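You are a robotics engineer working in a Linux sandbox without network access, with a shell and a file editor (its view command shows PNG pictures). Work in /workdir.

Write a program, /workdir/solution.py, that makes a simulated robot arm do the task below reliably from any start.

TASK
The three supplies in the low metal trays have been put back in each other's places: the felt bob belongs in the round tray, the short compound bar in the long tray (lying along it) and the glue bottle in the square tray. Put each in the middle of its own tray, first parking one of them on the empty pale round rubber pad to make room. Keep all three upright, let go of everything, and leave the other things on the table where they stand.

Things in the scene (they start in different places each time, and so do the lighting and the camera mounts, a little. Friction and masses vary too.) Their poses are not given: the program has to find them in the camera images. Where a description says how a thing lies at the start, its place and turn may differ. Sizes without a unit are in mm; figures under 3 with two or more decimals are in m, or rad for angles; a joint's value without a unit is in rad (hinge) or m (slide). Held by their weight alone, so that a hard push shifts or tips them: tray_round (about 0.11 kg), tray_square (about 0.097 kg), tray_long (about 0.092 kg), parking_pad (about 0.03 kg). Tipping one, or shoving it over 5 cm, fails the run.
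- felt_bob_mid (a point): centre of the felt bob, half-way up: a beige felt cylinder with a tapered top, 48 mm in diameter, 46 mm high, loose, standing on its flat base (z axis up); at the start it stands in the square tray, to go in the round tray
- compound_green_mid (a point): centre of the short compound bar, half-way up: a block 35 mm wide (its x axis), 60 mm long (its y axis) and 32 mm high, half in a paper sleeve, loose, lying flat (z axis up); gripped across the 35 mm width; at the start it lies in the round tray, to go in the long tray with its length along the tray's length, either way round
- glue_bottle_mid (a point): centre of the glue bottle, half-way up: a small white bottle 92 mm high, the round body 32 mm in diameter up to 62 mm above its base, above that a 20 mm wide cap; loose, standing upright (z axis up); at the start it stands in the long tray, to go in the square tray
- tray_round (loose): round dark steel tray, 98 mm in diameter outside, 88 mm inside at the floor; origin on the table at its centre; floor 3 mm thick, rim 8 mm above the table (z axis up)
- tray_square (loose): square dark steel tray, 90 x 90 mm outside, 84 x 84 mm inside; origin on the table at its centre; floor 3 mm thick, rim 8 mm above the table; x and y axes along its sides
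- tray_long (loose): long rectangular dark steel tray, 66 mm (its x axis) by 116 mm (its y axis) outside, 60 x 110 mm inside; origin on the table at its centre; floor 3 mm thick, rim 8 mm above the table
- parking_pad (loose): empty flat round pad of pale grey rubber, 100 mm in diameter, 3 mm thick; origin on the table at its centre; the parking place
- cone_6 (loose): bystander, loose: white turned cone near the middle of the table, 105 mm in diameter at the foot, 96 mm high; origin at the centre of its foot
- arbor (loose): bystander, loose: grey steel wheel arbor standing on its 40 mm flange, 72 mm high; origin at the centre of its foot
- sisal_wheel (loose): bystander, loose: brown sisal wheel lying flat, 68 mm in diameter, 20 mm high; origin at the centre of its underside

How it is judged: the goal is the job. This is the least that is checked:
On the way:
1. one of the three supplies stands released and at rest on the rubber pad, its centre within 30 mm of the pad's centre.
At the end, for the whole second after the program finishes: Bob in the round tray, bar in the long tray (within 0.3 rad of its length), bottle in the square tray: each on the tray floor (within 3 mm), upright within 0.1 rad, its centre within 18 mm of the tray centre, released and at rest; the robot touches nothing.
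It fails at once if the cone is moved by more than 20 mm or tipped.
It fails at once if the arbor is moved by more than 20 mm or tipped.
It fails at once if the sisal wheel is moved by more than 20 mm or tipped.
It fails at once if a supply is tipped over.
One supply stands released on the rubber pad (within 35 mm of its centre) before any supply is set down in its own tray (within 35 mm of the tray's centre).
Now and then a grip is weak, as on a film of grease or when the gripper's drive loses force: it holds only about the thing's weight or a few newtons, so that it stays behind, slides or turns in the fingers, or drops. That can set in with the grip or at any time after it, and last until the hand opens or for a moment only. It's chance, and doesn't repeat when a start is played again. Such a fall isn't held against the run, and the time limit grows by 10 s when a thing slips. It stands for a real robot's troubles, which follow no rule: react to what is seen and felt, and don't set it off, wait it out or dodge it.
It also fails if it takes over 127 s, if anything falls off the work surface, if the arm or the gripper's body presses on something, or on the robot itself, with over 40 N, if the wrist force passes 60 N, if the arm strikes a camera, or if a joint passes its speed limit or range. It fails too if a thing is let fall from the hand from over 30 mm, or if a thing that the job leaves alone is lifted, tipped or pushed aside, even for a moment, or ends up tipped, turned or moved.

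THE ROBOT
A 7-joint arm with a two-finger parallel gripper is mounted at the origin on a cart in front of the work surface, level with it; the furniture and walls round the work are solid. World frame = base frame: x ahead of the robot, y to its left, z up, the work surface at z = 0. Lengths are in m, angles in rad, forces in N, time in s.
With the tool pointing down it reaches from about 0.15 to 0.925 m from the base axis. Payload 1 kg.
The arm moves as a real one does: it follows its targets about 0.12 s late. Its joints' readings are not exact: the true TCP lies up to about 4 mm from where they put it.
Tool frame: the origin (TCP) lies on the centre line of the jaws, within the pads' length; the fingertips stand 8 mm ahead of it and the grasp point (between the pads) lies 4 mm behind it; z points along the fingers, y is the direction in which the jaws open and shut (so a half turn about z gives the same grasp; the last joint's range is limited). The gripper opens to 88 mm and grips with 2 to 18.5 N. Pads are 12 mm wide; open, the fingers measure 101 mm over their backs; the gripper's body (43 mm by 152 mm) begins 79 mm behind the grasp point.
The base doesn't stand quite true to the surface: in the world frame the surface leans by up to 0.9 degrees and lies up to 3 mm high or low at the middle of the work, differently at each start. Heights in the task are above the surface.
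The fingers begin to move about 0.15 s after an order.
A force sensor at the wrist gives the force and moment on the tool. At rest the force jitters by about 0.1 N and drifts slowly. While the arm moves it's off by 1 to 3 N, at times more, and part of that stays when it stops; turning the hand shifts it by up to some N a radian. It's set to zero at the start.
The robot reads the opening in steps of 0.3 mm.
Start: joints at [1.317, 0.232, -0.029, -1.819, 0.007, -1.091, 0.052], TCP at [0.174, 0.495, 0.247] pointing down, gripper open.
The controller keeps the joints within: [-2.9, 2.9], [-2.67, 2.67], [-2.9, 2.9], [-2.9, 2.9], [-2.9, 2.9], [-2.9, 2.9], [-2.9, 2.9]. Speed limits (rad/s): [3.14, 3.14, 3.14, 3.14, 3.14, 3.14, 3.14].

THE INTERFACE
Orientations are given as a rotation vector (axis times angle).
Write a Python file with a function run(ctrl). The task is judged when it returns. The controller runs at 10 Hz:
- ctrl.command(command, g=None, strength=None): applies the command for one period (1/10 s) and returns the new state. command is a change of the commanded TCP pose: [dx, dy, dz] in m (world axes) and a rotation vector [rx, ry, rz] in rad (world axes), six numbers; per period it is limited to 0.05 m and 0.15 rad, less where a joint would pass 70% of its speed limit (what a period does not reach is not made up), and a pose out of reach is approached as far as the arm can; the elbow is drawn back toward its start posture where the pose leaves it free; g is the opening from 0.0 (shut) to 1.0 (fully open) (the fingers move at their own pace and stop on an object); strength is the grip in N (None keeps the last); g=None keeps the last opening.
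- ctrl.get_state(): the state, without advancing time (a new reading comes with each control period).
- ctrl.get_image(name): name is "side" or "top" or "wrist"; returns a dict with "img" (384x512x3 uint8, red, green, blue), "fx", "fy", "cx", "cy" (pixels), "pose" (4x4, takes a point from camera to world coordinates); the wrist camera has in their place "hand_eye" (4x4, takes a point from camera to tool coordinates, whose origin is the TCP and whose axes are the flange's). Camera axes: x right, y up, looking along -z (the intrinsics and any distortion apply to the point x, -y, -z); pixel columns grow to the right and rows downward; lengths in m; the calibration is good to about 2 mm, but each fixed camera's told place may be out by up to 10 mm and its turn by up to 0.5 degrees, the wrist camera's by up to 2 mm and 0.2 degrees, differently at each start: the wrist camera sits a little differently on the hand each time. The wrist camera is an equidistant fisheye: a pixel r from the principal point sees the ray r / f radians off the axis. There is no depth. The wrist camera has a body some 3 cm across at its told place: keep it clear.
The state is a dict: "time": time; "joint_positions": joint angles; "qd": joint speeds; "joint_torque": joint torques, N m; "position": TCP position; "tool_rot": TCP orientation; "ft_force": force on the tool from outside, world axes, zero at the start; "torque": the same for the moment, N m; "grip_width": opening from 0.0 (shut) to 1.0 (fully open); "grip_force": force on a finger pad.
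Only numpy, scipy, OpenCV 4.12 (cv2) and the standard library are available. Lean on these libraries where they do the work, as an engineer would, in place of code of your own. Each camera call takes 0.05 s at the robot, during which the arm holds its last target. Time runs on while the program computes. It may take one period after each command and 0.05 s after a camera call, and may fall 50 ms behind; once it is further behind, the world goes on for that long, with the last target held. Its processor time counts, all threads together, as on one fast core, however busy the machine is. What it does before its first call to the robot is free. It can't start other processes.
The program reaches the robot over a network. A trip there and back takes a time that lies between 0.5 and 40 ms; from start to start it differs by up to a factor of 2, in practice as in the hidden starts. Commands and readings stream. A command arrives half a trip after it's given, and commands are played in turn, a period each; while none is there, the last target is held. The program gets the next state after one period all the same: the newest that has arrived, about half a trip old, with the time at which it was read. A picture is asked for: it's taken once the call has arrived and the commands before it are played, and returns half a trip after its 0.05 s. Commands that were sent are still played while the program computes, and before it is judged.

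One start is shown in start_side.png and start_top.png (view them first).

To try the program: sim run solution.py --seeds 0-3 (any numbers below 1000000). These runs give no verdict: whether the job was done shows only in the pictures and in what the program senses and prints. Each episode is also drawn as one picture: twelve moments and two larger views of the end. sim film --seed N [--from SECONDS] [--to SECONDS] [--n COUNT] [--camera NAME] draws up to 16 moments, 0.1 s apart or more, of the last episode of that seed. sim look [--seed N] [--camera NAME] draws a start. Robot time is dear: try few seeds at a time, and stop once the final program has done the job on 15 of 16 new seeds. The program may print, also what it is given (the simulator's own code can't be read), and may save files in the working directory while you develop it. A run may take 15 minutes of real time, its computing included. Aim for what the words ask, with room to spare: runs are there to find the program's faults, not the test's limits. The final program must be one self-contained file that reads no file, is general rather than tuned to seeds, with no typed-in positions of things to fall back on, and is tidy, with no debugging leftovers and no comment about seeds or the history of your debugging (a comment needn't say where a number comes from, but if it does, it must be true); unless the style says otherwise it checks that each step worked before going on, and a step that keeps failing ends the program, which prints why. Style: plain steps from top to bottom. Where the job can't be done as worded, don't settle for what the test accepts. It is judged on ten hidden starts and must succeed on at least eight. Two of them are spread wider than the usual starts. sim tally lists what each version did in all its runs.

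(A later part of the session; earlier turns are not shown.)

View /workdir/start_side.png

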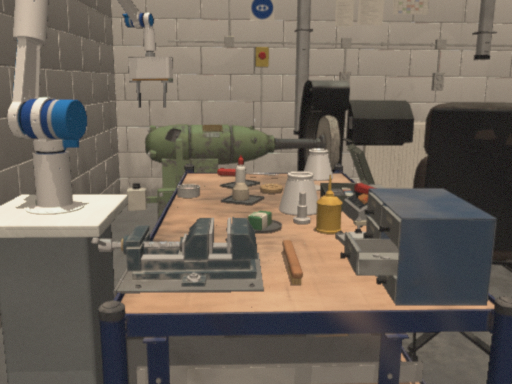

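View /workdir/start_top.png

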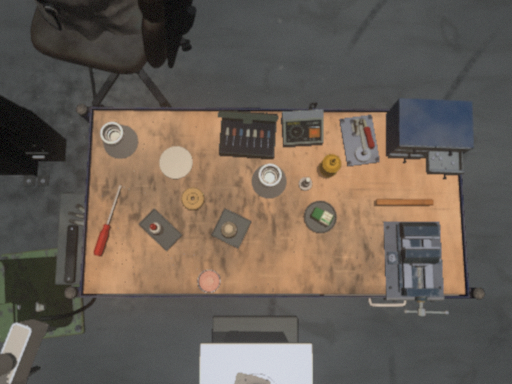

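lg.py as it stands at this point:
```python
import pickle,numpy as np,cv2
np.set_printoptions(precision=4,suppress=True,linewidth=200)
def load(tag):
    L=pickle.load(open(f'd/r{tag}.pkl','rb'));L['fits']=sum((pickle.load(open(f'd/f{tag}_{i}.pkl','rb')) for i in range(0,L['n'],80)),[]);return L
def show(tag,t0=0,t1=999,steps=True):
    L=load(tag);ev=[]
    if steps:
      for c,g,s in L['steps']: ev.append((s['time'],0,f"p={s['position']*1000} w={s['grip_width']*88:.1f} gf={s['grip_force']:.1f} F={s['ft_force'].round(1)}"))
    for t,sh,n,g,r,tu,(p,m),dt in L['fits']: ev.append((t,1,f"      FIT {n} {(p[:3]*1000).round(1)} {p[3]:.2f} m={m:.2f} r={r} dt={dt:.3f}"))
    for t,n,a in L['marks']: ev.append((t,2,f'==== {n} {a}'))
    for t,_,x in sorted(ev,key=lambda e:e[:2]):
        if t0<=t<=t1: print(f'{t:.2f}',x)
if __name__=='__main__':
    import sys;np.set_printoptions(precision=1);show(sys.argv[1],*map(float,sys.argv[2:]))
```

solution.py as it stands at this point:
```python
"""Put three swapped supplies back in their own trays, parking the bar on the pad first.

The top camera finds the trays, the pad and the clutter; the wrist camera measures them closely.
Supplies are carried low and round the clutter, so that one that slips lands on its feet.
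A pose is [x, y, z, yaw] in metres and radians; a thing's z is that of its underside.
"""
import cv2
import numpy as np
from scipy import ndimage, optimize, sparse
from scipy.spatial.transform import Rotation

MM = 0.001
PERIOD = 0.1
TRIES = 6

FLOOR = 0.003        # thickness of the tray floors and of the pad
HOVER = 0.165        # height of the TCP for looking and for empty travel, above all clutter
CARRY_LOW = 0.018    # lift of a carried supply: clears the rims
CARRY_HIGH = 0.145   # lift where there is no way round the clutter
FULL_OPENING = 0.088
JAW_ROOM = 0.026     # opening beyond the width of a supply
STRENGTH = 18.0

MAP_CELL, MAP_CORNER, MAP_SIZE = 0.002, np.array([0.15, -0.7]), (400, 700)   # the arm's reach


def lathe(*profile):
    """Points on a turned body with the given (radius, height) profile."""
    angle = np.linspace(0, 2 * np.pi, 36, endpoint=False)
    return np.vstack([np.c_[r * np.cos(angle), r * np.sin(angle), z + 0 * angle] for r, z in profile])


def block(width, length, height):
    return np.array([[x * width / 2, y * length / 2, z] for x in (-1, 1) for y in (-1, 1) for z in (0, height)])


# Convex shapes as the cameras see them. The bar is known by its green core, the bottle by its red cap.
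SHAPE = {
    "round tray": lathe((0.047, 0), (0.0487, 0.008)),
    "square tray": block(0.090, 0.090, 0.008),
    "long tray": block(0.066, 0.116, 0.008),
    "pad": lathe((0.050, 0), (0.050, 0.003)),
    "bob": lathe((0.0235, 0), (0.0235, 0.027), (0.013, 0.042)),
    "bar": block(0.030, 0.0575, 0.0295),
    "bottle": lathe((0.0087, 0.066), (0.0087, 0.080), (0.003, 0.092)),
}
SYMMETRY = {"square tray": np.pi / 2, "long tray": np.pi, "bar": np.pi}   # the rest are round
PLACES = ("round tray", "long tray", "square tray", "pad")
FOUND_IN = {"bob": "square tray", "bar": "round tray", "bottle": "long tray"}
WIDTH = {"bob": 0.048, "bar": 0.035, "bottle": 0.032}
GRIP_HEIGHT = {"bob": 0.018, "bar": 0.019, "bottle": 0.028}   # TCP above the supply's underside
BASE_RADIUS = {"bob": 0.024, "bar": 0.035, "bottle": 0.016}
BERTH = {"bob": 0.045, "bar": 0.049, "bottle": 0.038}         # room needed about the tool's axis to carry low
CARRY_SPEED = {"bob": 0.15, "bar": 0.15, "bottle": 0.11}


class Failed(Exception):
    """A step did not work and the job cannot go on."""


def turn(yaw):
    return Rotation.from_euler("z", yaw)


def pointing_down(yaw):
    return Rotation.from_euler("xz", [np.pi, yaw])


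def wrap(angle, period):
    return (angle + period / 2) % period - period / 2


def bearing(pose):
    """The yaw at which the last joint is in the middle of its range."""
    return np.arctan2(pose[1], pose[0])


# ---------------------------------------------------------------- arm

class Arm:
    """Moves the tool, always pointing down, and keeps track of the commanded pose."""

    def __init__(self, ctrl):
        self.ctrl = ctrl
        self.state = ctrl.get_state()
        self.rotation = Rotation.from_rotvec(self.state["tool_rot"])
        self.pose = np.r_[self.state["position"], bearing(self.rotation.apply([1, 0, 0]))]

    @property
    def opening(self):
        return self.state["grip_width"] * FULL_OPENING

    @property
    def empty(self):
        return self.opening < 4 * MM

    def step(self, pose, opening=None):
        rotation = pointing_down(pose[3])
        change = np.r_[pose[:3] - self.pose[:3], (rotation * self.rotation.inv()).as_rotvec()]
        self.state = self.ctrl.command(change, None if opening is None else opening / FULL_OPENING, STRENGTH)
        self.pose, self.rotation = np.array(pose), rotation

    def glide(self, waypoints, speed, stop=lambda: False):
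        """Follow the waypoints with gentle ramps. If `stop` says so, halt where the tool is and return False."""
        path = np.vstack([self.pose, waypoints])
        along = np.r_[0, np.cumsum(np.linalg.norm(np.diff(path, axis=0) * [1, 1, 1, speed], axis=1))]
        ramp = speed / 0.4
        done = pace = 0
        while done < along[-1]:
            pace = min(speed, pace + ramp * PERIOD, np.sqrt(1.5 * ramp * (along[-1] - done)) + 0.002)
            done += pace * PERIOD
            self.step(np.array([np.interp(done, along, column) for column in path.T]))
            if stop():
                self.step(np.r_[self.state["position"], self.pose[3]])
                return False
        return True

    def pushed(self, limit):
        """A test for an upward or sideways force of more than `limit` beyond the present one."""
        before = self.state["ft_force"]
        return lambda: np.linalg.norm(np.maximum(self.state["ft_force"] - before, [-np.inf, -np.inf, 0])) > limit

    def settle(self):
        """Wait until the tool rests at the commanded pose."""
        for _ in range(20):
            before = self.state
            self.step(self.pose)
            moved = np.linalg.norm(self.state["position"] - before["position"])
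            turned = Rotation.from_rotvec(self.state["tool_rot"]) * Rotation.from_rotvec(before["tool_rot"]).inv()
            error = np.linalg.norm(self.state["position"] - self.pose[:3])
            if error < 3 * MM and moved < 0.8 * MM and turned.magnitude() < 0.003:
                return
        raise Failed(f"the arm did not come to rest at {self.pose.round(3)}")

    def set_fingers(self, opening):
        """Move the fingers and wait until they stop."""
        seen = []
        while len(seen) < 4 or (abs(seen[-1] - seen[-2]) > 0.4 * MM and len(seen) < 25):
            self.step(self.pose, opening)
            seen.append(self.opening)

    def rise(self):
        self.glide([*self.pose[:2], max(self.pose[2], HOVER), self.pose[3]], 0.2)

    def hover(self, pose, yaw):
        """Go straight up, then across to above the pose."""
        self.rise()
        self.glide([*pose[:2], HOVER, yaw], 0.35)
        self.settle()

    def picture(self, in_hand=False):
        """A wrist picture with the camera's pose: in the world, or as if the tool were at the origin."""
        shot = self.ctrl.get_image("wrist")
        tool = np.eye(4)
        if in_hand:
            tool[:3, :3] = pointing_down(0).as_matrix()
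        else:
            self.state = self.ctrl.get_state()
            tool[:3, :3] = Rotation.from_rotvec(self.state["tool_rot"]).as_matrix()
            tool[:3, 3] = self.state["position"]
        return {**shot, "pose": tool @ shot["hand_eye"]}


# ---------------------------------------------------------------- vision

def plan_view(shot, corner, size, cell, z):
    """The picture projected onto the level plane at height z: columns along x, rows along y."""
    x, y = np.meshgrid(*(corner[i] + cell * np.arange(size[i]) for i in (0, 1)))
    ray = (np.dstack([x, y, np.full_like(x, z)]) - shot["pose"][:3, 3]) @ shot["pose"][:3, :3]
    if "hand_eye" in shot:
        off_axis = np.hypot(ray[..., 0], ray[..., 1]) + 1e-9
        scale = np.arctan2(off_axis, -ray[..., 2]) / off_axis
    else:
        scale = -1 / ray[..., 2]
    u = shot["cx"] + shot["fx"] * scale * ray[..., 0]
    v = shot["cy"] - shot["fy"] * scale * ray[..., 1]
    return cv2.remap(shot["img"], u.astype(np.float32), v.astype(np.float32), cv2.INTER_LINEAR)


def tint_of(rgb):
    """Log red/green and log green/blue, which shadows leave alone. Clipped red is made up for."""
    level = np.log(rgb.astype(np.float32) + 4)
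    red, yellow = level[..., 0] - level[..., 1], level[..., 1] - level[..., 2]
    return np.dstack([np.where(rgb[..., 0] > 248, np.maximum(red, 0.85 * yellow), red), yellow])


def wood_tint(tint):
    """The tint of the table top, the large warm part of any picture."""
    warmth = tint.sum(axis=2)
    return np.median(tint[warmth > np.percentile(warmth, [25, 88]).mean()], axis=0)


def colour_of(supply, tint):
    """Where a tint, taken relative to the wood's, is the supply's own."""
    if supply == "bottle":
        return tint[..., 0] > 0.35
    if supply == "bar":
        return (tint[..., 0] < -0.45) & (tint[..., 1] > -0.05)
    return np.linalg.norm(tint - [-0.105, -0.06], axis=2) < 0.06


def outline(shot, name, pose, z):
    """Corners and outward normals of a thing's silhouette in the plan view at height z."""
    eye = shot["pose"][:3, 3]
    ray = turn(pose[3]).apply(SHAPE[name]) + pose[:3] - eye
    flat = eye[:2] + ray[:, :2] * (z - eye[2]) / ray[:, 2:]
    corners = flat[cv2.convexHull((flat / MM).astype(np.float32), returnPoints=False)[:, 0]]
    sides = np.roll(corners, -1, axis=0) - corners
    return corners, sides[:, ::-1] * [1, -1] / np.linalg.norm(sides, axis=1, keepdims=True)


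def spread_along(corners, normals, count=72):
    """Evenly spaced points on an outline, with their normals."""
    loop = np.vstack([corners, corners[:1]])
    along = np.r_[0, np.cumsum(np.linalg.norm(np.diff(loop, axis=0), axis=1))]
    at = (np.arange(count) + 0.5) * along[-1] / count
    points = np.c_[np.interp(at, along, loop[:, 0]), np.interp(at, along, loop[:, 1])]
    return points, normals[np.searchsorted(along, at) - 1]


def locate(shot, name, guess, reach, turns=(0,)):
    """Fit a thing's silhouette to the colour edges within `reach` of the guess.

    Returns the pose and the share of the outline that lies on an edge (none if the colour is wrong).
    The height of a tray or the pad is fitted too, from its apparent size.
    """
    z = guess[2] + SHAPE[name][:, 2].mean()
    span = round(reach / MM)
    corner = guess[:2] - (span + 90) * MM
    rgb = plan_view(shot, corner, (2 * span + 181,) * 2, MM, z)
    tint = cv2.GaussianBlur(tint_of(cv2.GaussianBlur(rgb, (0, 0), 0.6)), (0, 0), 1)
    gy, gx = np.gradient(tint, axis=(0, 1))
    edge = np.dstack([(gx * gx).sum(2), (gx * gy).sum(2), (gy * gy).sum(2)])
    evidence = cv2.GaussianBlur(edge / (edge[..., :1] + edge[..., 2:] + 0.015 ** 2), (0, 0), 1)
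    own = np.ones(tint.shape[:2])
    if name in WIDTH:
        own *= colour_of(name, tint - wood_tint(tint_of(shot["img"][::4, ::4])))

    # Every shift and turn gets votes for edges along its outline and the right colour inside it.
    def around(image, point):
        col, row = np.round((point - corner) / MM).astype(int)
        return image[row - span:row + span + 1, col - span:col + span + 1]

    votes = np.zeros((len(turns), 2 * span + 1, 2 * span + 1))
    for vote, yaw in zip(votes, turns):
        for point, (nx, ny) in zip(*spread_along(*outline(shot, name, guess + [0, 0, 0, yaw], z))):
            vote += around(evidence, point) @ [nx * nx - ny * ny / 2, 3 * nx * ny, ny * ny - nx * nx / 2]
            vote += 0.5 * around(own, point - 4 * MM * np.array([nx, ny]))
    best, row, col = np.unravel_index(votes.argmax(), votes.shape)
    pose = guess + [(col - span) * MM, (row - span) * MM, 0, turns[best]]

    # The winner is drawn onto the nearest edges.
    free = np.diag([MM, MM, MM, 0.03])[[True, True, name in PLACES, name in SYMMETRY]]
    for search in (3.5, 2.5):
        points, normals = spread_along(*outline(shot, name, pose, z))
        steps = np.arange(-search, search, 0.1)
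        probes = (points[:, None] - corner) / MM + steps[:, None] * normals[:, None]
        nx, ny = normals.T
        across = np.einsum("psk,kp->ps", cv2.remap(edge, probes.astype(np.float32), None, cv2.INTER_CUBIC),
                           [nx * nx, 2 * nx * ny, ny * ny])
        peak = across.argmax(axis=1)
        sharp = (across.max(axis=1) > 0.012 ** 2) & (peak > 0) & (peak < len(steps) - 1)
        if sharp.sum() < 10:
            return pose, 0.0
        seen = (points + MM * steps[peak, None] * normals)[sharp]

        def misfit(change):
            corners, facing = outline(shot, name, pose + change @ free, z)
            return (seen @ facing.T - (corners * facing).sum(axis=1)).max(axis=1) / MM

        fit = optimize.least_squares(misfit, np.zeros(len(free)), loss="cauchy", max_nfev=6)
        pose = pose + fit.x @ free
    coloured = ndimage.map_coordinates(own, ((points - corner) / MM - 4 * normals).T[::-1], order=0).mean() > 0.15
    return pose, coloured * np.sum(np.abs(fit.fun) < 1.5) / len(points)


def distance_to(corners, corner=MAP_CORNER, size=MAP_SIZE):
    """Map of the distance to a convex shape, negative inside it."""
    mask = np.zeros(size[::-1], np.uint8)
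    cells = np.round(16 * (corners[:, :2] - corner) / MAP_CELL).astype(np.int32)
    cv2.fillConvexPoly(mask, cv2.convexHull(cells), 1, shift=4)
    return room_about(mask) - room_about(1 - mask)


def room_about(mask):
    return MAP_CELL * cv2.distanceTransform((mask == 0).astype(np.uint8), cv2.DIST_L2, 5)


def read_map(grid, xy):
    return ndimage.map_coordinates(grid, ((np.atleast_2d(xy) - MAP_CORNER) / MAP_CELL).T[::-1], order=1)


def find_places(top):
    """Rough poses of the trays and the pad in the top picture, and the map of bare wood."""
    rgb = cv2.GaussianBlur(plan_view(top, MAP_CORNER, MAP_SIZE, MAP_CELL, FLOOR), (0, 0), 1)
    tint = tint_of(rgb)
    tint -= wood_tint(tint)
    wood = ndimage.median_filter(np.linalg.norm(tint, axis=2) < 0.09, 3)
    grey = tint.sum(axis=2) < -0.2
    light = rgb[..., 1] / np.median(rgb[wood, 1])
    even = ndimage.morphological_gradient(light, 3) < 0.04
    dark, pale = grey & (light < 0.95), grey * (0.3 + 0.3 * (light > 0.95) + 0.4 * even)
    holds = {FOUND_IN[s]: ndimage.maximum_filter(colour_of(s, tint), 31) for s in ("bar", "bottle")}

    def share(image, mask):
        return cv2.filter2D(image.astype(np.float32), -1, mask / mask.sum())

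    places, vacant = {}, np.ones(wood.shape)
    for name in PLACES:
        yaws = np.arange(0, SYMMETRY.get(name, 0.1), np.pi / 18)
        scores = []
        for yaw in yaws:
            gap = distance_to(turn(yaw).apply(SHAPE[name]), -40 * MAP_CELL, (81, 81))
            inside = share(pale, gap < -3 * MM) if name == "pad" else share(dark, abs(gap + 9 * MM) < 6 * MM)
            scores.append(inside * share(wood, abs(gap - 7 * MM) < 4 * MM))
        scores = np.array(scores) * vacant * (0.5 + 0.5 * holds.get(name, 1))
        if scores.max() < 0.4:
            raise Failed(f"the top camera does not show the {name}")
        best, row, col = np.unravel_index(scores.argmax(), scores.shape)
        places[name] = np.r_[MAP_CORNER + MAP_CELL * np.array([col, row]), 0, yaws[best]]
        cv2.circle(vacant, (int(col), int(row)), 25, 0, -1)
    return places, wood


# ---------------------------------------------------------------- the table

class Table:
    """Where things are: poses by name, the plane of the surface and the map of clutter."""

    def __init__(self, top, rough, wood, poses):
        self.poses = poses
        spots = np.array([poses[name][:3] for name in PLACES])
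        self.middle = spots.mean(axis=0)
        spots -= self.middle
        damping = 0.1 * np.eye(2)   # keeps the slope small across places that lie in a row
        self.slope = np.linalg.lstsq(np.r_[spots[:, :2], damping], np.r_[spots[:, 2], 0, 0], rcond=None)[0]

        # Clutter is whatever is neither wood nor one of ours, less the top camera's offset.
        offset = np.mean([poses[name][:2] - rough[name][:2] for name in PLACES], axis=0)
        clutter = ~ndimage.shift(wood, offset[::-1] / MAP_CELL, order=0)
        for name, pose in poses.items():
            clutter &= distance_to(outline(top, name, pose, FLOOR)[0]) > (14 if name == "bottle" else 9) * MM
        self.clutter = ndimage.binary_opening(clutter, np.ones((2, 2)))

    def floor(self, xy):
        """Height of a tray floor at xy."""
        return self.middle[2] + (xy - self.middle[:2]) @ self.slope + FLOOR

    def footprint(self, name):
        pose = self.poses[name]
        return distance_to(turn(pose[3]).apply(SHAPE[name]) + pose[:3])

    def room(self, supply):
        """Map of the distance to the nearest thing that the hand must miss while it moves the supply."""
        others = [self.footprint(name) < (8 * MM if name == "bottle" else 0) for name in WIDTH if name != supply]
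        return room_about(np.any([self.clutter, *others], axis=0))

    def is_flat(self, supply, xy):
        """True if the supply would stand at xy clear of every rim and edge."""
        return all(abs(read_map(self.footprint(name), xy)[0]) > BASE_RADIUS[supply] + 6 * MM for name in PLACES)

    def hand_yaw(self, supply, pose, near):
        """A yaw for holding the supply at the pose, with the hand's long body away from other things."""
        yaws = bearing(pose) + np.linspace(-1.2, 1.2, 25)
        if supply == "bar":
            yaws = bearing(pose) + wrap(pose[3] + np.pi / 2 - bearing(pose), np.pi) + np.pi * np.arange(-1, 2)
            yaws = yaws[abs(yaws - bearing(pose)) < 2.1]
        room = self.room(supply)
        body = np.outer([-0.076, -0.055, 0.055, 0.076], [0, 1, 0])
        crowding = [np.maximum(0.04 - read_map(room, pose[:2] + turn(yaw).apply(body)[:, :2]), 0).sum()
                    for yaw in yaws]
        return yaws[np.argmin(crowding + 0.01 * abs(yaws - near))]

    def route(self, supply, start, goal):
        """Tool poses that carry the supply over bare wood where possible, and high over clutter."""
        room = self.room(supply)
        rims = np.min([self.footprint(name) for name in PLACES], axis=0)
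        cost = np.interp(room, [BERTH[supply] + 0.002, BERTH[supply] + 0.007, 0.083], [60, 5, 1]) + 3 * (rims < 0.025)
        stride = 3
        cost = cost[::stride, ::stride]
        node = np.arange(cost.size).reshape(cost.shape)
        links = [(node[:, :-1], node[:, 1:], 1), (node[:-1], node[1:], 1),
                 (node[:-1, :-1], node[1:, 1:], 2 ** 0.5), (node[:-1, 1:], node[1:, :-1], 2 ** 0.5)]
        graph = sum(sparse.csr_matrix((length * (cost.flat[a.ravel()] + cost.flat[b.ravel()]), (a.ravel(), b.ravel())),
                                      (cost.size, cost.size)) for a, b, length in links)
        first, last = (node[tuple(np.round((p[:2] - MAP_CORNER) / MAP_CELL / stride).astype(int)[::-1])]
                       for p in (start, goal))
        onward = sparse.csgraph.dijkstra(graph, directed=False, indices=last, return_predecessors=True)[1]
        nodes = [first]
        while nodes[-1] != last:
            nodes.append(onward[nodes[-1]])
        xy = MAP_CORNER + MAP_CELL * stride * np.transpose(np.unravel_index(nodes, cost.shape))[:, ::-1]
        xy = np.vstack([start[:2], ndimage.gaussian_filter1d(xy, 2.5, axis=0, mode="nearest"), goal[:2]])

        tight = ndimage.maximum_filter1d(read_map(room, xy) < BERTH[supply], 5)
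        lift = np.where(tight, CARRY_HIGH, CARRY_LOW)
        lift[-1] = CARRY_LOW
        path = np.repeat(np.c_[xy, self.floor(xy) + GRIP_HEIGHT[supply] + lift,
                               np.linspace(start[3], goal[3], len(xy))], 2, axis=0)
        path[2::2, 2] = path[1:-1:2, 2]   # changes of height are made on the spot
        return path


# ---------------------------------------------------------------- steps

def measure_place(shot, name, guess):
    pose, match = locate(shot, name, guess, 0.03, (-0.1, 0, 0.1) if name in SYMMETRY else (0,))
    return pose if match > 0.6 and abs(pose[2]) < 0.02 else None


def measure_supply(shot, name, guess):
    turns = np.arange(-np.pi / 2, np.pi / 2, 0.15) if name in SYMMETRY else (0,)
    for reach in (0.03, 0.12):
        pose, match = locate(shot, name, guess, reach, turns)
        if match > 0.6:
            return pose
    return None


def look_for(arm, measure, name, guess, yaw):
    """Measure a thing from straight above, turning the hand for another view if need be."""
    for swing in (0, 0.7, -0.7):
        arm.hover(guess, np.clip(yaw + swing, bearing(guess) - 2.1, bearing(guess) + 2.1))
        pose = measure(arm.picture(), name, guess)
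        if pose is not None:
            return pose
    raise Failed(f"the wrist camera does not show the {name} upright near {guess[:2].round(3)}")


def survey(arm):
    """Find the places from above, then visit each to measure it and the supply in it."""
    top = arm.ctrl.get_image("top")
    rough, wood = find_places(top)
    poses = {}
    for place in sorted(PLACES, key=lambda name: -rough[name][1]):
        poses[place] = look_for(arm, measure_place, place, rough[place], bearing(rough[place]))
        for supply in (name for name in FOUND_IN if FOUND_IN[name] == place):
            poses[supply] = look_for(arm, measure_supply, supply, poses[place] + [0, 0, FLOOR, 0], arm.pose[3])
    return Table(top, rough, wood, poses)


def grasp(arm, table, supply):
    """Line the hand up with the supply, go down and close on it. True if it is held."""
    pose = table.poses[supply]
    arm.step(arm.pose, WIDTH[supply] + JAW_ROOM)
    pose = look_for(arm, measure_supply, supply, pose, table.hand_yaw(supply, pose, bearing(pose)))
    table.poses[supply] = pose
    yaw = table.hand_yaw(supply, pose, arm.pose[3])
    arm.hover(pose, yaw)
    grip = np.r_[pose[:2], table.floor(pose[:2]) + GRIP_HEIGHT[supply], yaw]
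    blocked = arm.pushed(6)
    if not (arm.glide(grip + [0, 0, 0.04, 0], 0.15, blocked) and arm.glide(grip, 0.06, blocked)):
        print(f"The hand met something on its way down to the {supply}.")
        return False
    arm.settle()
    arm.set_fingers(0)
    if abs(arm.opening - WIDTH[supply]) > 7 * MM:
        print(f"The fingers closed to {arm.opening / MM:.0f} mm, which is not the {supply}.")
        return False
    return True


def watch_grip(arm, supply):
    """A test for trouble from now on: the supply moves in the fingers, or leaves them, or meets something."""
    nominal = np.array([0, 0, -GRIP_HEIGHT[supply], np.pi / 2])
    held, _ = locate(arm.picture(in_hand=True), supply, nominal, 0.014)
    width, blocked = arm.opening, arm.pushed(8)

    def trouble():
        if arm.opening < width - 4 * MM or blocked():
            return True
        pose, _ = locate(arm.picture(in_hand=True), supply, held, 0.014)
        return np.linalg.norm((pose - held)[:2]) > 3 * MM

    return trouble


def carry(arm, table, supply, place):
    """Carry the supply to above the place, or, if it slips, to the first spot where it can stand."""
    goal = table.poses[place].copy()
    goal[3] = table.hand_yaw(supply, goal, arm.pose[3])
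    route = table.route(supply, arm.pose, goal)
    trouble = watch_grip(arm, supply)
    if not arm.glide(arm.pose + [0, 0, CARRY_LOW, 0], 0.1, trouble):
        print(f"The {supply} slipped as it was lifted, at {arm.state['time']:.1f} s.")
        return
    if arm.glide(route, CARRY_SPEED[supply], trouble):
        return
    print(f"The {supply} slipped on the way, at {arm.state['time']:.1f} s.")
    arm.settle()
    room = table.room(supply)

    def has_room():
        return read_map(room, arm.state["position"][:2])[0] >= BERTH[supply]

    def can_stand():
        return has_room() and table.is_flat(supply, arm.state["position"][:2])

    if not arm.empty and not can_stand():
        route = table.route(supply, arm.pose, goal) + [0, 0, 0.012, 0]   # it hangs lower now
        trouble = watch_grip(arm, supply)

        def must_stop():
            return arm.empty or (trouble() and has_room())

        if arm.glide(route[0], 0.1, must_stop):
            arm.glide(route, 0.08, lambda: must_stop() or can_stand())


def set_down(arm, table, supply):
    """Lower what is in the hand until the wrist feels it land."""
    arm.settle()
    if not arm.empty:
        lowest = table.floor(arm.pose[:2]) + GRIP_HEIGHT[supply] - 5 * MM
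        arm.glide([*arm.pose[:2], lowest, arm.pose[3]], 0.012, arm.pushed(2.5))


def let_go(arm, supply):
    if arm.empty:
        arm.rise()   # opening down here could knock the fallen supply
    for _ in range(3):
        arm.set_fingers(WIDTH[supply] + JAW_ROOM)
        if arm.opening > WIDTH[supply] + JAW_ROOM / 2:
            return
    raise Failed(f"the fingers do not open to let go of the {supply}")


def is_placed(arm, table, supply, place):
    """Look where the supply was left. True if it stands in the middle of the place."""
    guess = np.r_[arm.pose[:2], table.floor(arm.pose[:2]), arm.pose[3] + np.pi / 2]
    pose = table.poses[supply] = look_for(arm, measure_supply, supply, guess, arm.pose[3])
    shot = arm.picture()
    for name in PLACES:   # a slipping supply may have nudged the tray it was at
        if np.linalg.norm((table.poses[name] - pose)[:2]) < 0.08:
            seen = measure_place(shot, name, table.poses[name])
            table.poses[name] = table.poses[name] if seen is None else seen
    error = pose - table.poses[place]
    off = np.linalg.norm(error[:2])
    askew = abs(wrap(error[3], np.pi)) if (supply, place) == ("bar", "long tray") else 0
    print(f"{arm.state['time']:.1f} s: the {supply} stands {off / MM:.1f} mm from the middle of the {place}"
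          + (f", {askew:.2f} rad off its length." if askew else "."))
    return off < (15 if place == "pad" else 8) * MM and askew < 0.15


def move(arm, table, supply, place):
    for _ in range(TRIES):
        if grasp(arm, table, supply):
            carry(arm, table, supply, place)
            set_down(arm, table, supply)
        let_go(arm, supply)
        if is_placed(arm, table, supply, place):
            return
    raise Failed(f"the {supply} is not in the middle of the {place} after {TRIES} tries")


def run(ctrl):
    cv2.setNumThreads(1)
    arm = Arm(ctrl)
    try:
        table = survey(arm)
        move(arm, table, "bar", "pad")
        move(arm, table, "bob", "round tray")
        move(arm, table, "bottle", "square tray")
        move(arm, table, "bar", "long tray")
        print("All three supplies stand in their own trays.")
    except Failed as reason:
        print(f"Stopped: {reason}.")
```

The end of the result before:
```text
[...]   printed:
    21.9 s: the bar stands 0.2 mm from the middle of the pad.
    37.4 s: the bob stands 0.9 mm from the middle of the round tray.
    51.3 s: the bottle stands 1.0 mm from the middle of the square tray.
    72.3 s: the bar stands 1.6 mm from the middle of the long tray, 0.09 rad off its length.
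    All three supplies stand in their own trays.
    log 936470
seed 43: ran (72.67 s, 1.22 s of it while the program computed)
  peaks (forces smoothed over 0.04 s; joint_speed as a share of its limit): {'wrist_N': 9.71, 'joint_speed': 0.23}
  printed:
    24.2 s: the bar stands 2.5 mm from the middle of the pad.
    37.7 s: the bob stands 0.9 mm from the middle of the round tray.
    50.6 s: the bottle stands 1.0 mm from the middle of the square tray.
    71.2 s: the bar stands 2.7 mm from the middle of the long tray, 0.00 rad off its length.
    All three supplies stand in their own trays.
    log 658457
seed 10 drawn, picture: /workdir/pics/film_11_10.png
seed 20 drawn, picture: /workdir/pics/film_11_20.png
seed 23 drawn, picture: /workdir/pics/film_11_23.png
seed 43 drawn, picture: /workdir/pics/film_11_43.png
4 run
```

```bash
cd /workdir; python3 sm.py 802702 695171 936470 658457; python3 lg.py 802702 28.5 31; sim film --seed 23 --from 52 --to 72 --n 12 --camera wrist
```

View /workdir/m.png

View /workdir/pics/film_11_23.png

```text
# 802702 plane 0.0005 [-0.0035  0.0051]
 13.5 ['bar', 'pad'] dur 5.0 ref [0.  2.3] maxshift 0.3 m 0.83-0.89 w 34.3-34.3 gf 17.7 | land -1.6 Fmax 3.1
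 29.2 ['bob', 'round tray'] dur 0.3 ref [1.2 1.7] maxshift 5.7 m 0.94-0.96 w 42.9-42.9 gf 17.1 | land -2.0 Fmax 5.9
 36.0 ['bob', 'round tray'] dur 3.2 ref [-0.8  1.3] maxshift 0.8 m 0.78-1.00 w 44.2-44.2 gf 17.9 | land 1.1 Fmax 9.3
 48.1 ['bottle', 'square tray'] dur 8.0 ref [1.8 0.7] maxshift 0.3 m 0.94-0.99 w 31.3-31.3 gf 17.9 | land -1.2 Fmax 6.7
 65.6 ['bar', 'long tray'] dur 3.6 ref [-0.  2.] maxshift 0.4 m 0.74-0.93 w 34.3-34.3 gf 17.7 | land 1.2 Fmax 7.8
{'round tray': 1.0, 'square tray': 1.0, 'long tray': 1.0, 'pad': 1.0, 'bob': 0.93, 'bar': 0.82, 'bottle': 1.0} {'round tray': 1.2, 'long tray': -0.4, 'square tray': -1.1, 'pad': -0.3}
# 695171 plane 0.0001 [ 0.0072 -0.0048]
 13.6 ['bar', 'pad'] dur 5.0 ref [1.4 1.2] maxshift 0.3 m 0.83-0.94 w 34.3-34.3 gf 17.7 | land -0.2 Fmax 6.1
 28.9 ['bob', 'round tray'] dur 3.2 ref [ 0.1 -0.3] maxshift 0.2 m 0.89-1.00 w 44.2-44.2 gf 17.9 | land -0.6 Fmax 5.6
 41.3 ['bottle', 'square tray'] dur 6.4 ref [1.6 0.6] maxshift 0.1 m 0.96-0.97 w 31.3-31.3 gf 18.0 | land -0.9 Fmax 7.6
 57.9 ['bar', 'long tray'] dur 8.0 ref [1.1 1.1] maxshift 0.3 m 0.74-0.86 w 33.9-33.9 gf 18.0 | land 2.9 Fmax 2.3
{'round tray': 1.0, 'square tray': 1.0, 'long tray': 0.97, 'pad': 1.0, 'bob': 1.0, 'bar': 0.74, 'bottle': 1.0} {'round tray': 0.3, 'long tray': 0.4, 'square tray': -0.4, 'pad': -0.1}
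# 936470 plane 0.0038 [ 0.0045 -0.0085]
 14.4 ['bar', 'pad'] dur 3.3 ref [0.3 1.1] maxshift 0.2 m 0.85-0.89 w 33.9-33.9 gf 17.7 | land 0.2 Fmax 4.7
 27.0 ['bob', 'round tray'] dur 6.3 ref [-0.5 -0.2] maxshift 0.2 m 0.88-1.00 w 43.9-43.9 gf 17.9 | land -0.1 Fmax 5.1
 42.8 ['bottle', 'square tray'] dur 4.5 ref [2.6 0.3] maxshift 0.1 m 0.97-1.00 w 30.9-30.9 gf 18.0 | land 0.1 Fmax 7.7
 57.1 ['bar', 'long tray'] dur 11.0 ref [ 1.2 -0.9] maxshift 0.5 m 0.74-0.89 w 33.9-33.9 gf 18.0 | land -0.1 Fmax 2.7
{'round tray': 1.0, 'square tray': 1.0, 'long tray': 0.94, 'pad': 1.0, 'bob': 1.0, 'bar': 0.75, 'bottle': 1.0} {'round tray': -0.3, 'long tray': -0.5, 'square tray': -0.0, 'pad': 1.1}
# 658457 plane 0.0013 [ 0.0024 -0.0075]
 14.2 ['bar', 'pad'] dur 5.7 ref [-0.2 -0.6] maxshift 1.0 m 0.74-0.81 w 34.3-34.3 gf 17.5 | land -0.7 Fmax 10.5
 30.5 ['bob', 'round tray'] dur 3.0 ref [-1.1  0. ] maxshift 0.2 m 0.89-1.00 w 43.9-43.9 gf 17.9 | land -0.1 Fmax 6.1
 41.8 ['bottle', 'square tray'] dur 4.7 ref [0.9 0.2] maxshift 0.2 m 1.00-1.00 w 31.3-31.3 gf 18.0 | land -0.1 Fmax 8.1
 57.1 ['bar', 'long tray'] dur 10.0 ref [ 0.9 -0.3] maxshift 1.1 m 0.67-0.83 w 34.3-34.3 gf 17.5 | land 1.5 Fmax 4.0
{'round tray': 1.0, 'square tray': 1.0, 'long tray': 0.97, 'pad': 1.0, 'bob': 1.0, 'bar': 0.74, 'bottle': 1.0} {'round tray': 0.6, 'long tray': -0.0, 'square tray': -0.5, 'pad': 0.1}
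28.58 p=[557.1 -93.6  20.6] w=74.2 gf=0.0 F=[0.7 0.3 0.2]
28.68 p=[557.1 -93.6  20.1] w=74.2 gf=0.0 F=[ 0.5  0.1 -0.2]
28.78 p=[557.  -93.6  19.7] w=74.2 gf=0.0 F=[ 0.5  0.2 -0.2]
28.88 p=[556.9 -93.6  19.5] w=69.8 gf=0.0 F=[0.6 0.3 0. ]
28.98 p=[557.  -93.6  19.8] w=53.9 gf=0.0 F=[0.5 0.  0. ]
29.08 p=[557.  -93.6  20. ] w=44.6 gf=17.2 F=[ 0.8  0.2 -0.3]
29.18 p=[557.  -93.5  20.1] w=44.9 gf=17.8 F=[ 0.5  0.3 -0.4]
29.18       FIT bob [  1.2   1.7 -18. ] 1.57 m=0.94 r=0.014 dt=0.015
29.18 ==== carry ['bob', 'round tray']
29.33 p=[557.2 -93.6  20.6] w=42.9 gf=17.1 F=[ 0.2  0.2 -0.5]
29.33       FIT bob [  6.9   1.4 -18. ] 1.57 m=0.96 r=0.014 dt=0.016
29.48 p=[557.4 -93.7  22.5] w=42.9 gf=18.2 F=[ 0.5  0.  -0.7]
29.48 ==== set_down ['bob']
29.58 p=[557.6 -93.6  22.2] w=42.9 gf=18.6 F=[ 0.4 -0.2 -1. ]
29.68 p=[557.7 -93.6  21.8] w=42.9 gf=18.7 F=[ 0.4  0.1 -1. ]
29.78 p=[557.6 -93.7  21.3] w=42.9 gf=18.7 F=[ 0.1 -0.1 -0.8]
29.88 p=[557.5 -93.7  20.4] w=42.9 gf=18.7 F=[ 0.3  0.1 -0.7]
29.98 p=[557.4 -93.7  19.2] w=43.2 gf=18.7 F=[0.2 0.1 0.6]
30.08 p=[558.3 -93.8  18.7] w=43.2 gf=17.0 F=[0.7 0.5 4.4]
30.18 p=[558.7 -93.7  18.4] w=42.2 gf=17.5 F=[0.8 0.8 5.9]
30.18 ==== let_go ['bob']
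30.28 p=[558.7 -93.6  18.5] w=39.2 gf=17.0 F=[0.3 0.9 7.4]
30.38 p=[558.4 -93.7  18.2] w=42.2 gf=0.0 F=[ 0.7 -0.   0.1]
30.48 p=[558.1 -93.8  18. ] w=58.5 gf=0.0 F=[0.5 0.1 0.1]
30.58 p=[558.1 -93.9  17.8] w=71.8 gf=0.0 F=[ 0.7  0.1 -0.1]
30.68 p=[558.  -93.9  17.7] w=73.8 gf=0.0 F=[0.4 0.1 0. ]
30.78 p=[558.1 -93.9  18. ] w=73.8 gf=0.0 F=[0.5 0.  0.2]
30.78 ==== is_placed ['bob', 'round tray']
30.88 p=[558.  -93.8  18.9] w=74.2 gf=0.0 F=[ 0.4  0.1 -0.2]
30.98 p=[557.2 -93.7  23.2] w=74.2 gf=0.0 F=[ 1.   0.2 -0.3]
picture: /workdir/pics/part_0_23.png
```

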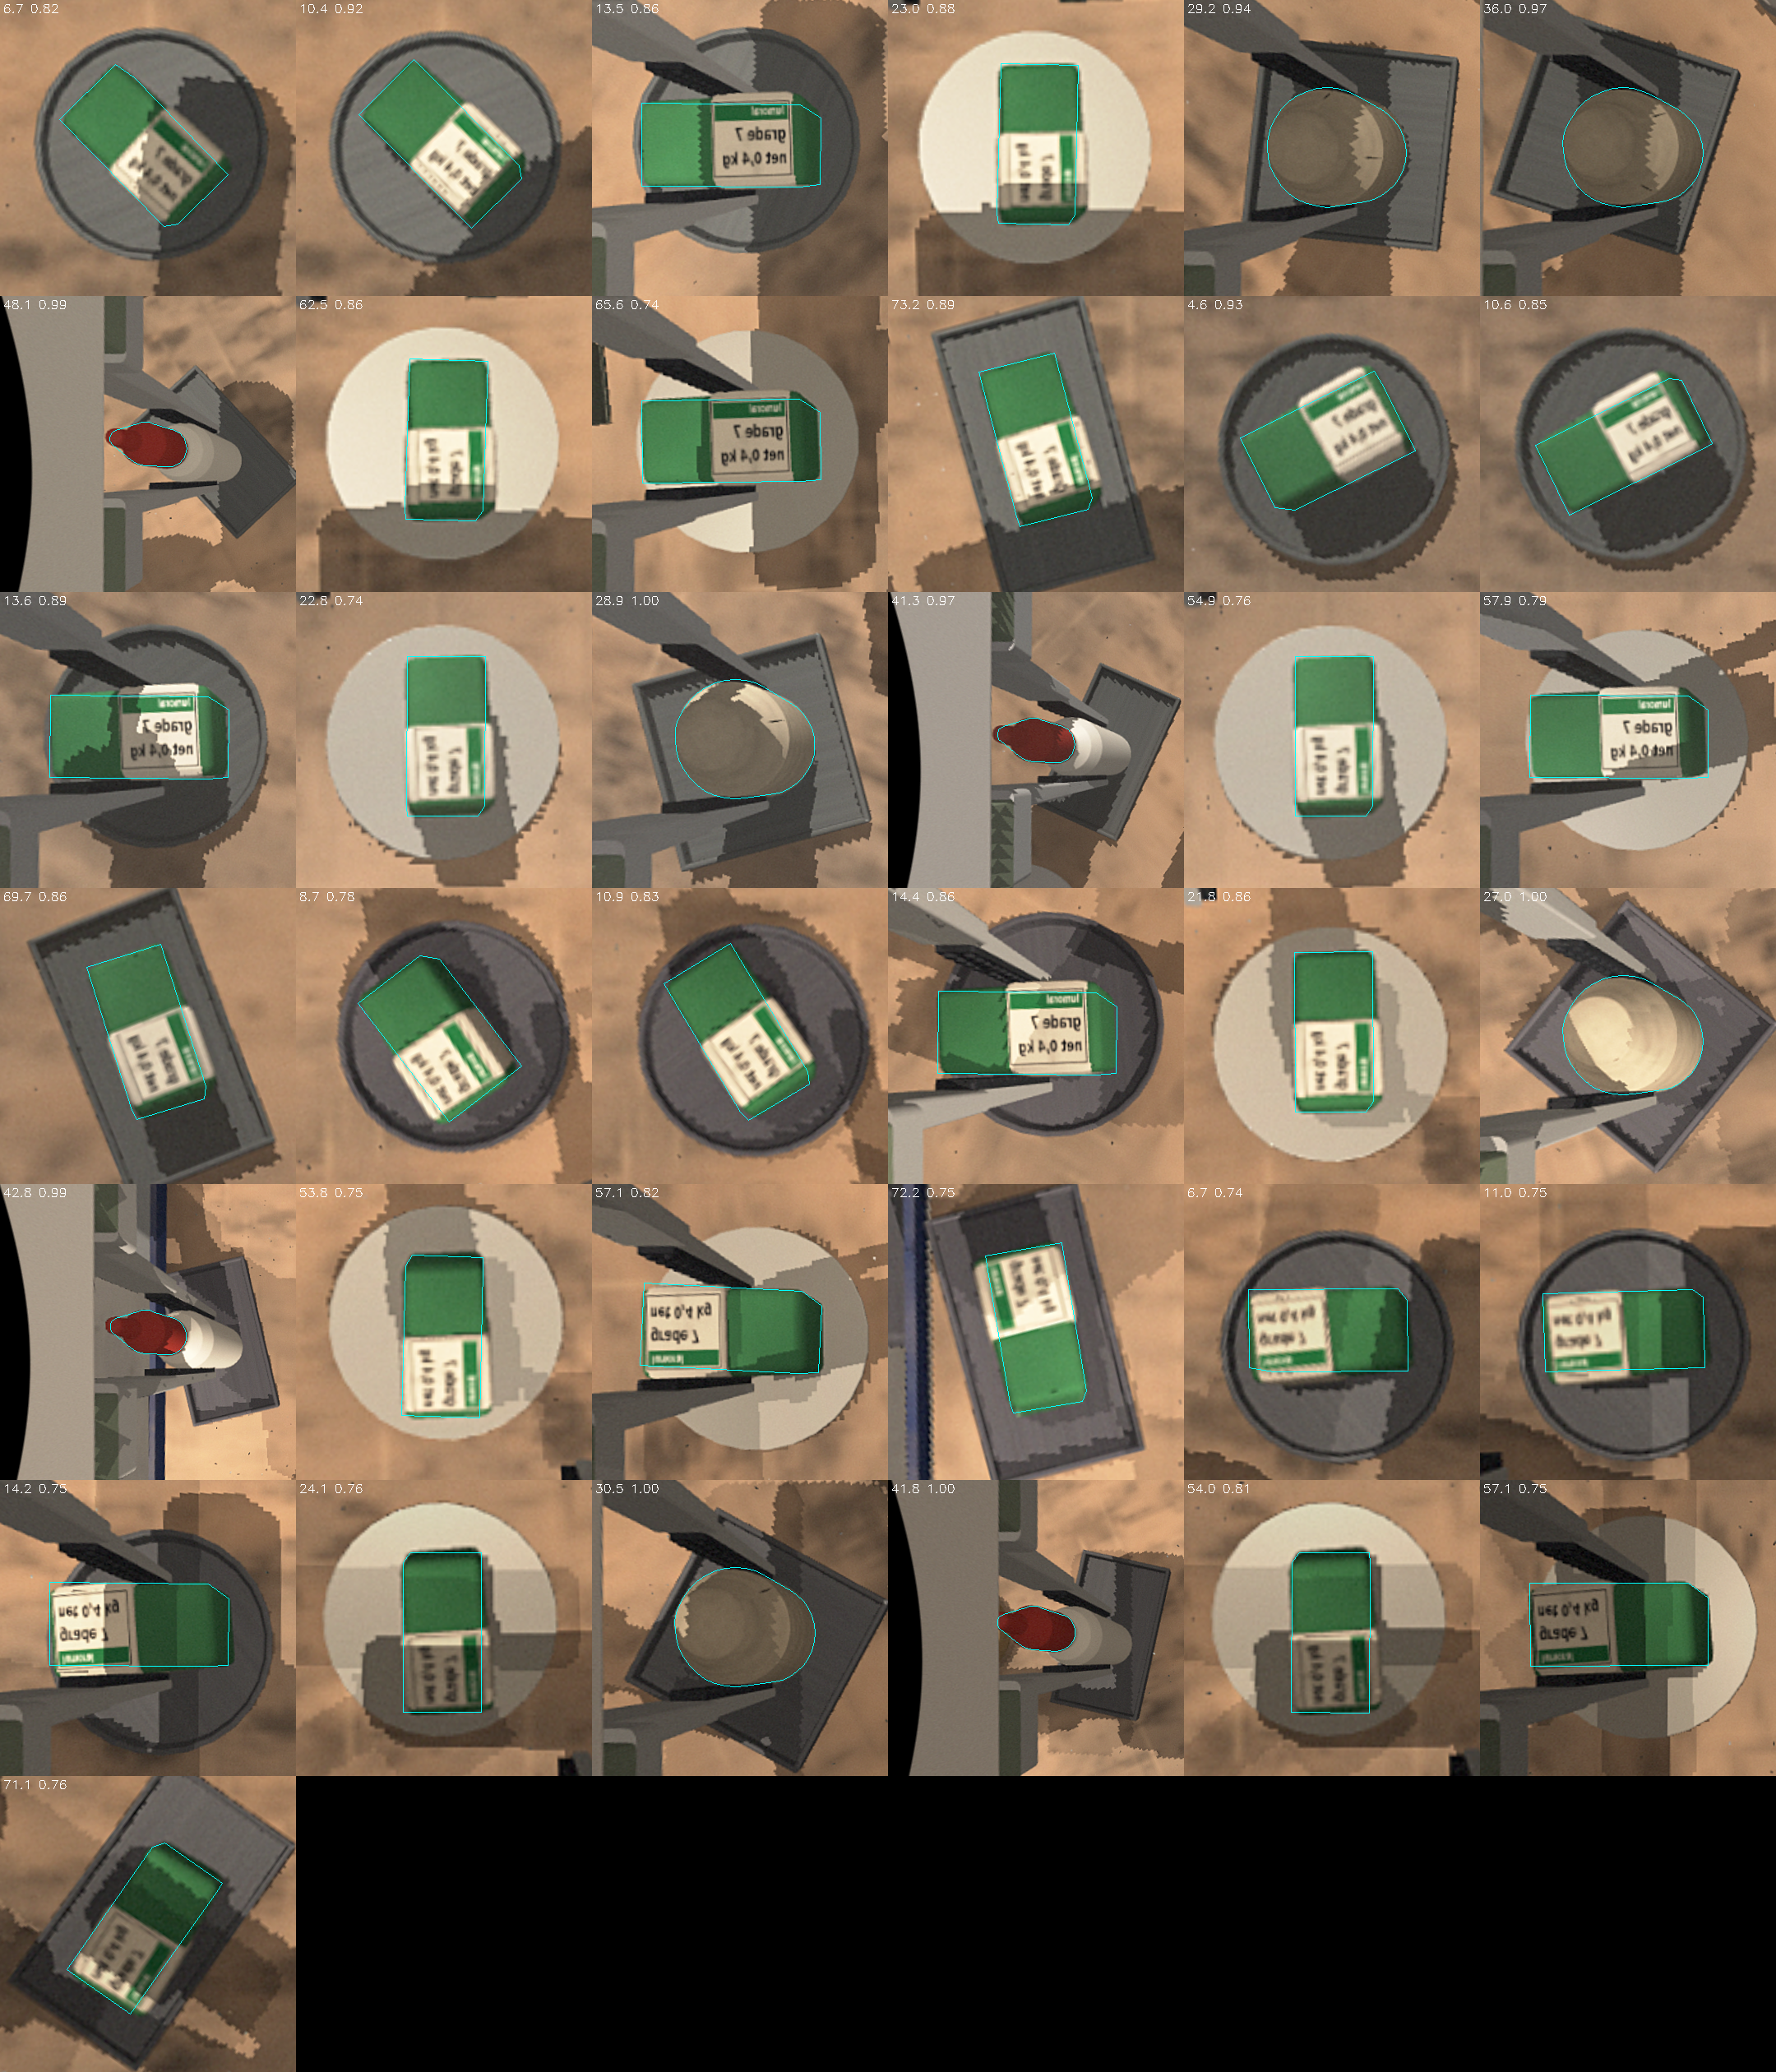

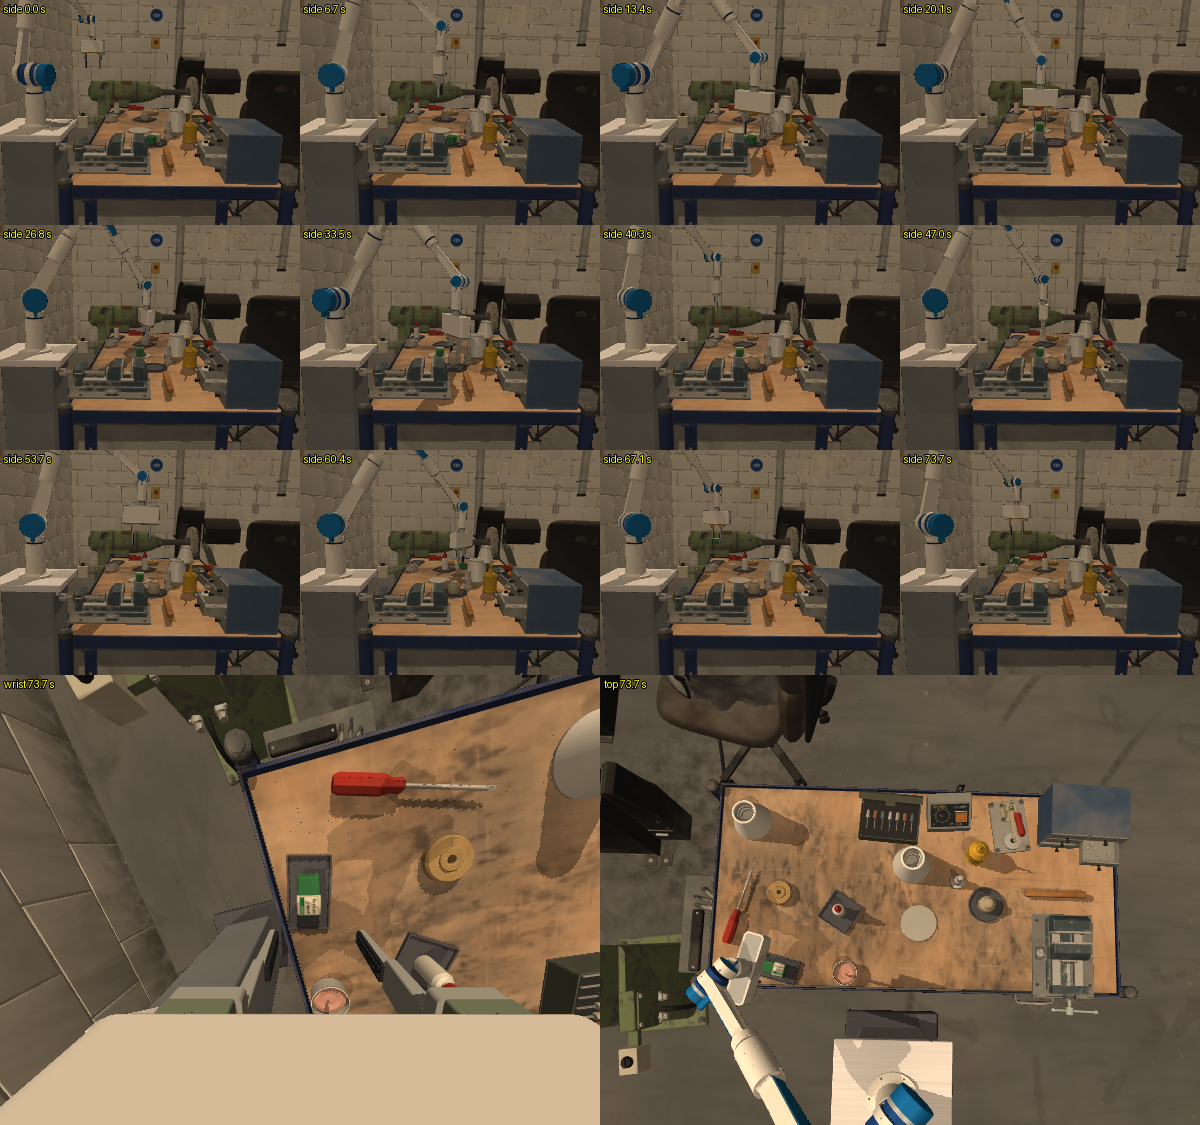

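```bash
cd /workdir; python3 - <<'E'
s=open('solution.py').read()
def rep(a,b):
    global s
    assert s.count(a)==1,a
    s=s.replace(a,b)
rep("STRENGTH = 18.0\n","")
rep('''BERTH = {"bob": 0.045, "bar": 0.049, "bottle": 0.038}         # room needed about the tool's axis to carry low
''','''LOAD_RADIUS = {"bob": 0.033, "bar": 0.036, "bottle": 0.025}   # of the supply and the fingers on it
STRENGTH = {"bob": 8.0, "bar": 18.0, "bottle": 10.0}
''')
rep('''FULL_OPENING =''','''BERTH = 0.013        # least gap between a load carried low and the clutter
FULL_OPENING =''')
rep("def step(self, pose, opening=None):","def step(self, pose, opening=None, strength=None):")
rep("opening / FULL_OPENING, STRENGTH)","opening / FULL_OPENING, strength)")
rep("arm.step(arm.pose, WIDTH[supply] + JAW_ROOM)","arm.step(arm.pose, WIDTH[supply] + JAW_ROOM, STRENGTH[supply])")
rep('''        room = self.room(supply)
        rims =''','''        gap = self.room(supply) - LOAD_RADIUS[supply]
        rims =''')
rep("np.interp(room, [BERTH[supply] + 0.002, BERTH[supply] + 0.007, 0.083], [60, 5, 1])","np.interp(gap - BERTH, [-0.02, 0.002, 0.007, 0.04], [100, 60, 5, 1])")
rep('''        tight = ndimage.maximum_filter1d(read_map(room, xy) < BERTH[supply], 5)
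''','''        at_an_end = np.linalg.norm(xy[:, None] - xy[[0, -1]], axis=2).min(axis=1) < 0.03
        tight = ndimage.maximum_filter1d(read_map(gap, xy) < np.where(at_an_end, 3 * MM, BERTH), 5)
''')
rep('''[0] >= BERTH[supply]''','''[0] > LOAD_RADIUS[supply] + 3 * MM''')
rep('''        return has_room() and table.is_flat(supply, arm.state["position"][:2])''','''        return has_room() and table.is_flat(supply, arm.state["position"][:2])''')
rep("askew < 0.15","askew < 0.18")
rep("[-0.076, -0.055, 0.055, 0.076]","[-0.076, -0.055, -0.035, 0.035, 0.055, 0.076]")
open('solution.py','w').write(s)
w=open('wrap.txt').read()
w=w.replace("""    def command(s, c, g=None, st=None):
""","""    def command(s, c, g=None, st=None):
        ca = [m for m in _L['marks'] if m[1] == 'carry']
        if ca and _L['marks'][-1][1] == 'carry':
            name = tuple(ca[-1][2]); nth = sum(tuple(m[2]) == name for m in ca)
            if getattr(s, 'key', None) != (name, nth): s.key = (name, nth); s.d = 0; s.n = 0; s.w = _L['steps'][-1][2]['grip_width']
            s.d += np.hypot(c[0], c[1])
            if s.key in _PLAN and s.d > _PLAN[s.key][0]:
                s.n += 1
                if s.n == 1: g = s.w + _PLAN[s.key][2] / 88; print('inject', s.key, round(s.t, 1))
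                if s.n == 1 + _PLAN[s.key][1]: g = 0
""").replace("class _Rec:","_PLAN = {}\nclass _Rec:")
open('wrap.txt','w').write(w)
E
python3 t5.py
cat solution.py wrap.txt > dev.py; cat >> dev.py <<'E'
_PLAN = {(('bar','pad'),1):(0.08,3,3), (('bob','round tray'),1):(0.10,3,5), (('bottle','square tray'),1):(0.09,2,2), (('bar','long tray'),1):(0.035,2,2)}
E
sim run dev.py --seeds 50-51
cat solution.py wrap.txt > dev.py; cat >> dev.py <<'E'
_PLAN = {(('bob','round tray'),1):(0.035,2,4), (('bottle','square tray'),1):(0.02,1,1.5), (('bottle','square tray'),2):(0.08,99,2)}
E
sim run dev.py --seeds 52-53
```

```text
43 bar long tray hop 0.045
1 0.02714200099999431
seed 50: ran (96.83 s, 1.43 s of it while the program computed)
  peaks (forces smoothed over 0.04 s; joint_speed as a share of its limit): {'wrist_N': 11.8, 'joint_speed': 0.34}
  printed:
    inject (('bar', 'pad'), 1) 15.5
    The bar slipped on the way, at 16.0 s.
    18.5 s: the bar stands 304.8 mm from the middle of the pad.
    32.1 s: the bar stands 2.2 mm from the middle of the pad.
    inject (('bob', 'round tray'), 1) 39.2
    The bob slipped on the way, at 39.6 s.
    42.5 s: the bob stands 115.7 mm from the middle of the round tray.
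    52.7 s: the bob stands 0.4 mm from the middle of the round tray.
    inject (('bottle', 'square tray'), 1) 60.0
    The bottle slipped on the way, at 60.5 s.
    63.0 s: the bottle stands 226.6 mm from the middle of the square tray.
    75.4 s: the bottle stands 2.7 mm from the middle of the square tray.
    inject (('bar', 'long tray'), 1) 81.5
    The bar slipped on the way, at 82.0 s.
    84.2 s: the bar stands 237.7 mm from the middle of the long tray, 0.21 rad off its length.
    95.4 s: the bar stands 2.2 mm from the middle of the long tray, 0.02 rad off its length.
    All three supplies stand in their own trays.
    log 166217
seed 51: ran (107.45 s, 1.42 s of it while the program computed)
  peaks (forces smoothed over 0.04 s; joint_speed as a share of its limit): {'wrist_N': 12.56, 'joint_speed': 0.37}
  printed:
    inject (('bar', 'pad'), 1) 14.3
    The bar slipped on the way, at 14.8 s.
    17.2 s: the bar stands 427.2 mm from the middle of the pad.
    The bar slipped on the way, at 22.0 s.
    24.2 s: the bar stands 424.9 mm from the middle of the pad.
    37.8 s: the bar stands 4.3 mm from the middle of the pad.
    inject (('bob', 'round tray'), 1) 45.0
    The bob slipped on the way, at 45.5 s.
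    48.3 s: the bob stands 173.3 mm from the middle of the round tray.
    59.1 s: the bob stands 1.3 mm from the middle of the round tray.
    inject (('bottle', 'square tray'), 1) 66.7
    The bottle slipped on the way, at 67.1 s.
    69.8 s: the bottle stands 239.2 mm from the middle of the square tray.
    81.9 s: the bottle stands 1.4 mm from the middle of the square tray.
    inject (('bar', 'long tray'), 1) 88.2
    The bar slipped on the way, at 88.7 s.
    96.1 s: the bar stands 5.0 mm from the middle of the long tray, 0.24 rad off its length.
    106.0 s: the bar stands 0.3 mm from the middle of the long tray, 0.00 rad off its length.
    All three supplies stand in their own trays.
    log 135115
seed 50 drawn, picture: /workdir/pics/film_13_50.png
seed 51 drawn, picture: /workdir/pics/film_13_51.png
2 run
seed 52: ran (102.57 s, 1.06 s of it while the program computed)
  peaks (forces smoothed over 0.04 s; joint_speed as a share of its limit): {'wrist_N': 14.53, 'joint_speed': 0.35}
  printed:
    24.4 s: the bar stands 3.1 mm from the middle of the pad.
    inject (('bob', 'round tray'), 1) 31.8
    The bob slipped on the way, at 32.4 s.
    36.6 s: the bob stands 470.5 mm from the middle of the round tray.
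    51.0 s: the bob stands 1.2 mm from the middle of the round tray.
    inject (('bottle', 'square tray'), 1) 56.1
    The bottle slipped on the way, at 56.5 s.
    62.9 s: the bottle stands 391.5 mm from the middle of the square tray.
    inject (('bottle', 'square tray'), 2) 68.5
    The bottle slipped on the way, at 69.0 s.
    73.5 s: the bottle stands 317.8 mm from the middle of the square tray.
    87.0 s: the bottle stands 0.5 mm from the middle of the square tray.
    101.2 s: the bar stands 3.0 mm from the middle of the long tray, 0.00 rad off its length.
    All three supplies stand in their own trays.
    log 705743
seed 53: ran (95.92 s, 1.18 s of it while the program computed)
  peaks (forces smoothed over 0.04 s; joint_speed as a share of its limit): {'wrist_N': 7.67, 'joint_speed': 0.36}
  printed:
    23.1 s: the bar stands 3.1 mm from the middle of the pad.
    inject (('bob', 'round tray'), 1) 29.7
    The bob slipped on the way, at 30.1 s.
    36.3 s: the bob stands 198.4 mm from the middle of the round tray.
    47.3 s: the bob stands 2.6 mm from the middle of the round tray.
    inject (('bottle', 'square tray'), 1) 52.4
    The bottle slipped on the way, at 52.8 s.
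    59.0 s: the bottle stands 107.7 mm from the middle of the square tray.
    inject (('bottle', 'square tray'), 2) 64.5
    The bottle slipped on the way, at 64.9 s.
    71.1 s: the bottle stands 56.5 mm from the middle of the square tray.
    The fingers closed to 0 mm, which is not the bottle.
    77.8 s: the bottle stands 75.6 mm from the middle of the square tray.
    The fingers closed to 0 mm, which is not the bottle.
    83.3 s: the bottle stands 73.8 mm from the middle of the square tray.
    The fingers closed to 0 mm, which is not the bottle.
    88.8 s: the bottle stands 72.0 mm from the middle of the square tray.
    The fingers closed to 0 mm, which is not the bottle.
    94.5 s: the bottle stands 70.7 mm from the middle of the square tray.
    Stopped: the bottle is not in the middle of the square tray after 6 tries.
    log 500905
seed 52 drawn, picture: /workdir/pics/film_15_52.png
seed 53 drawn, picture: /workdir/pics/film_15_53.png
2 run
```

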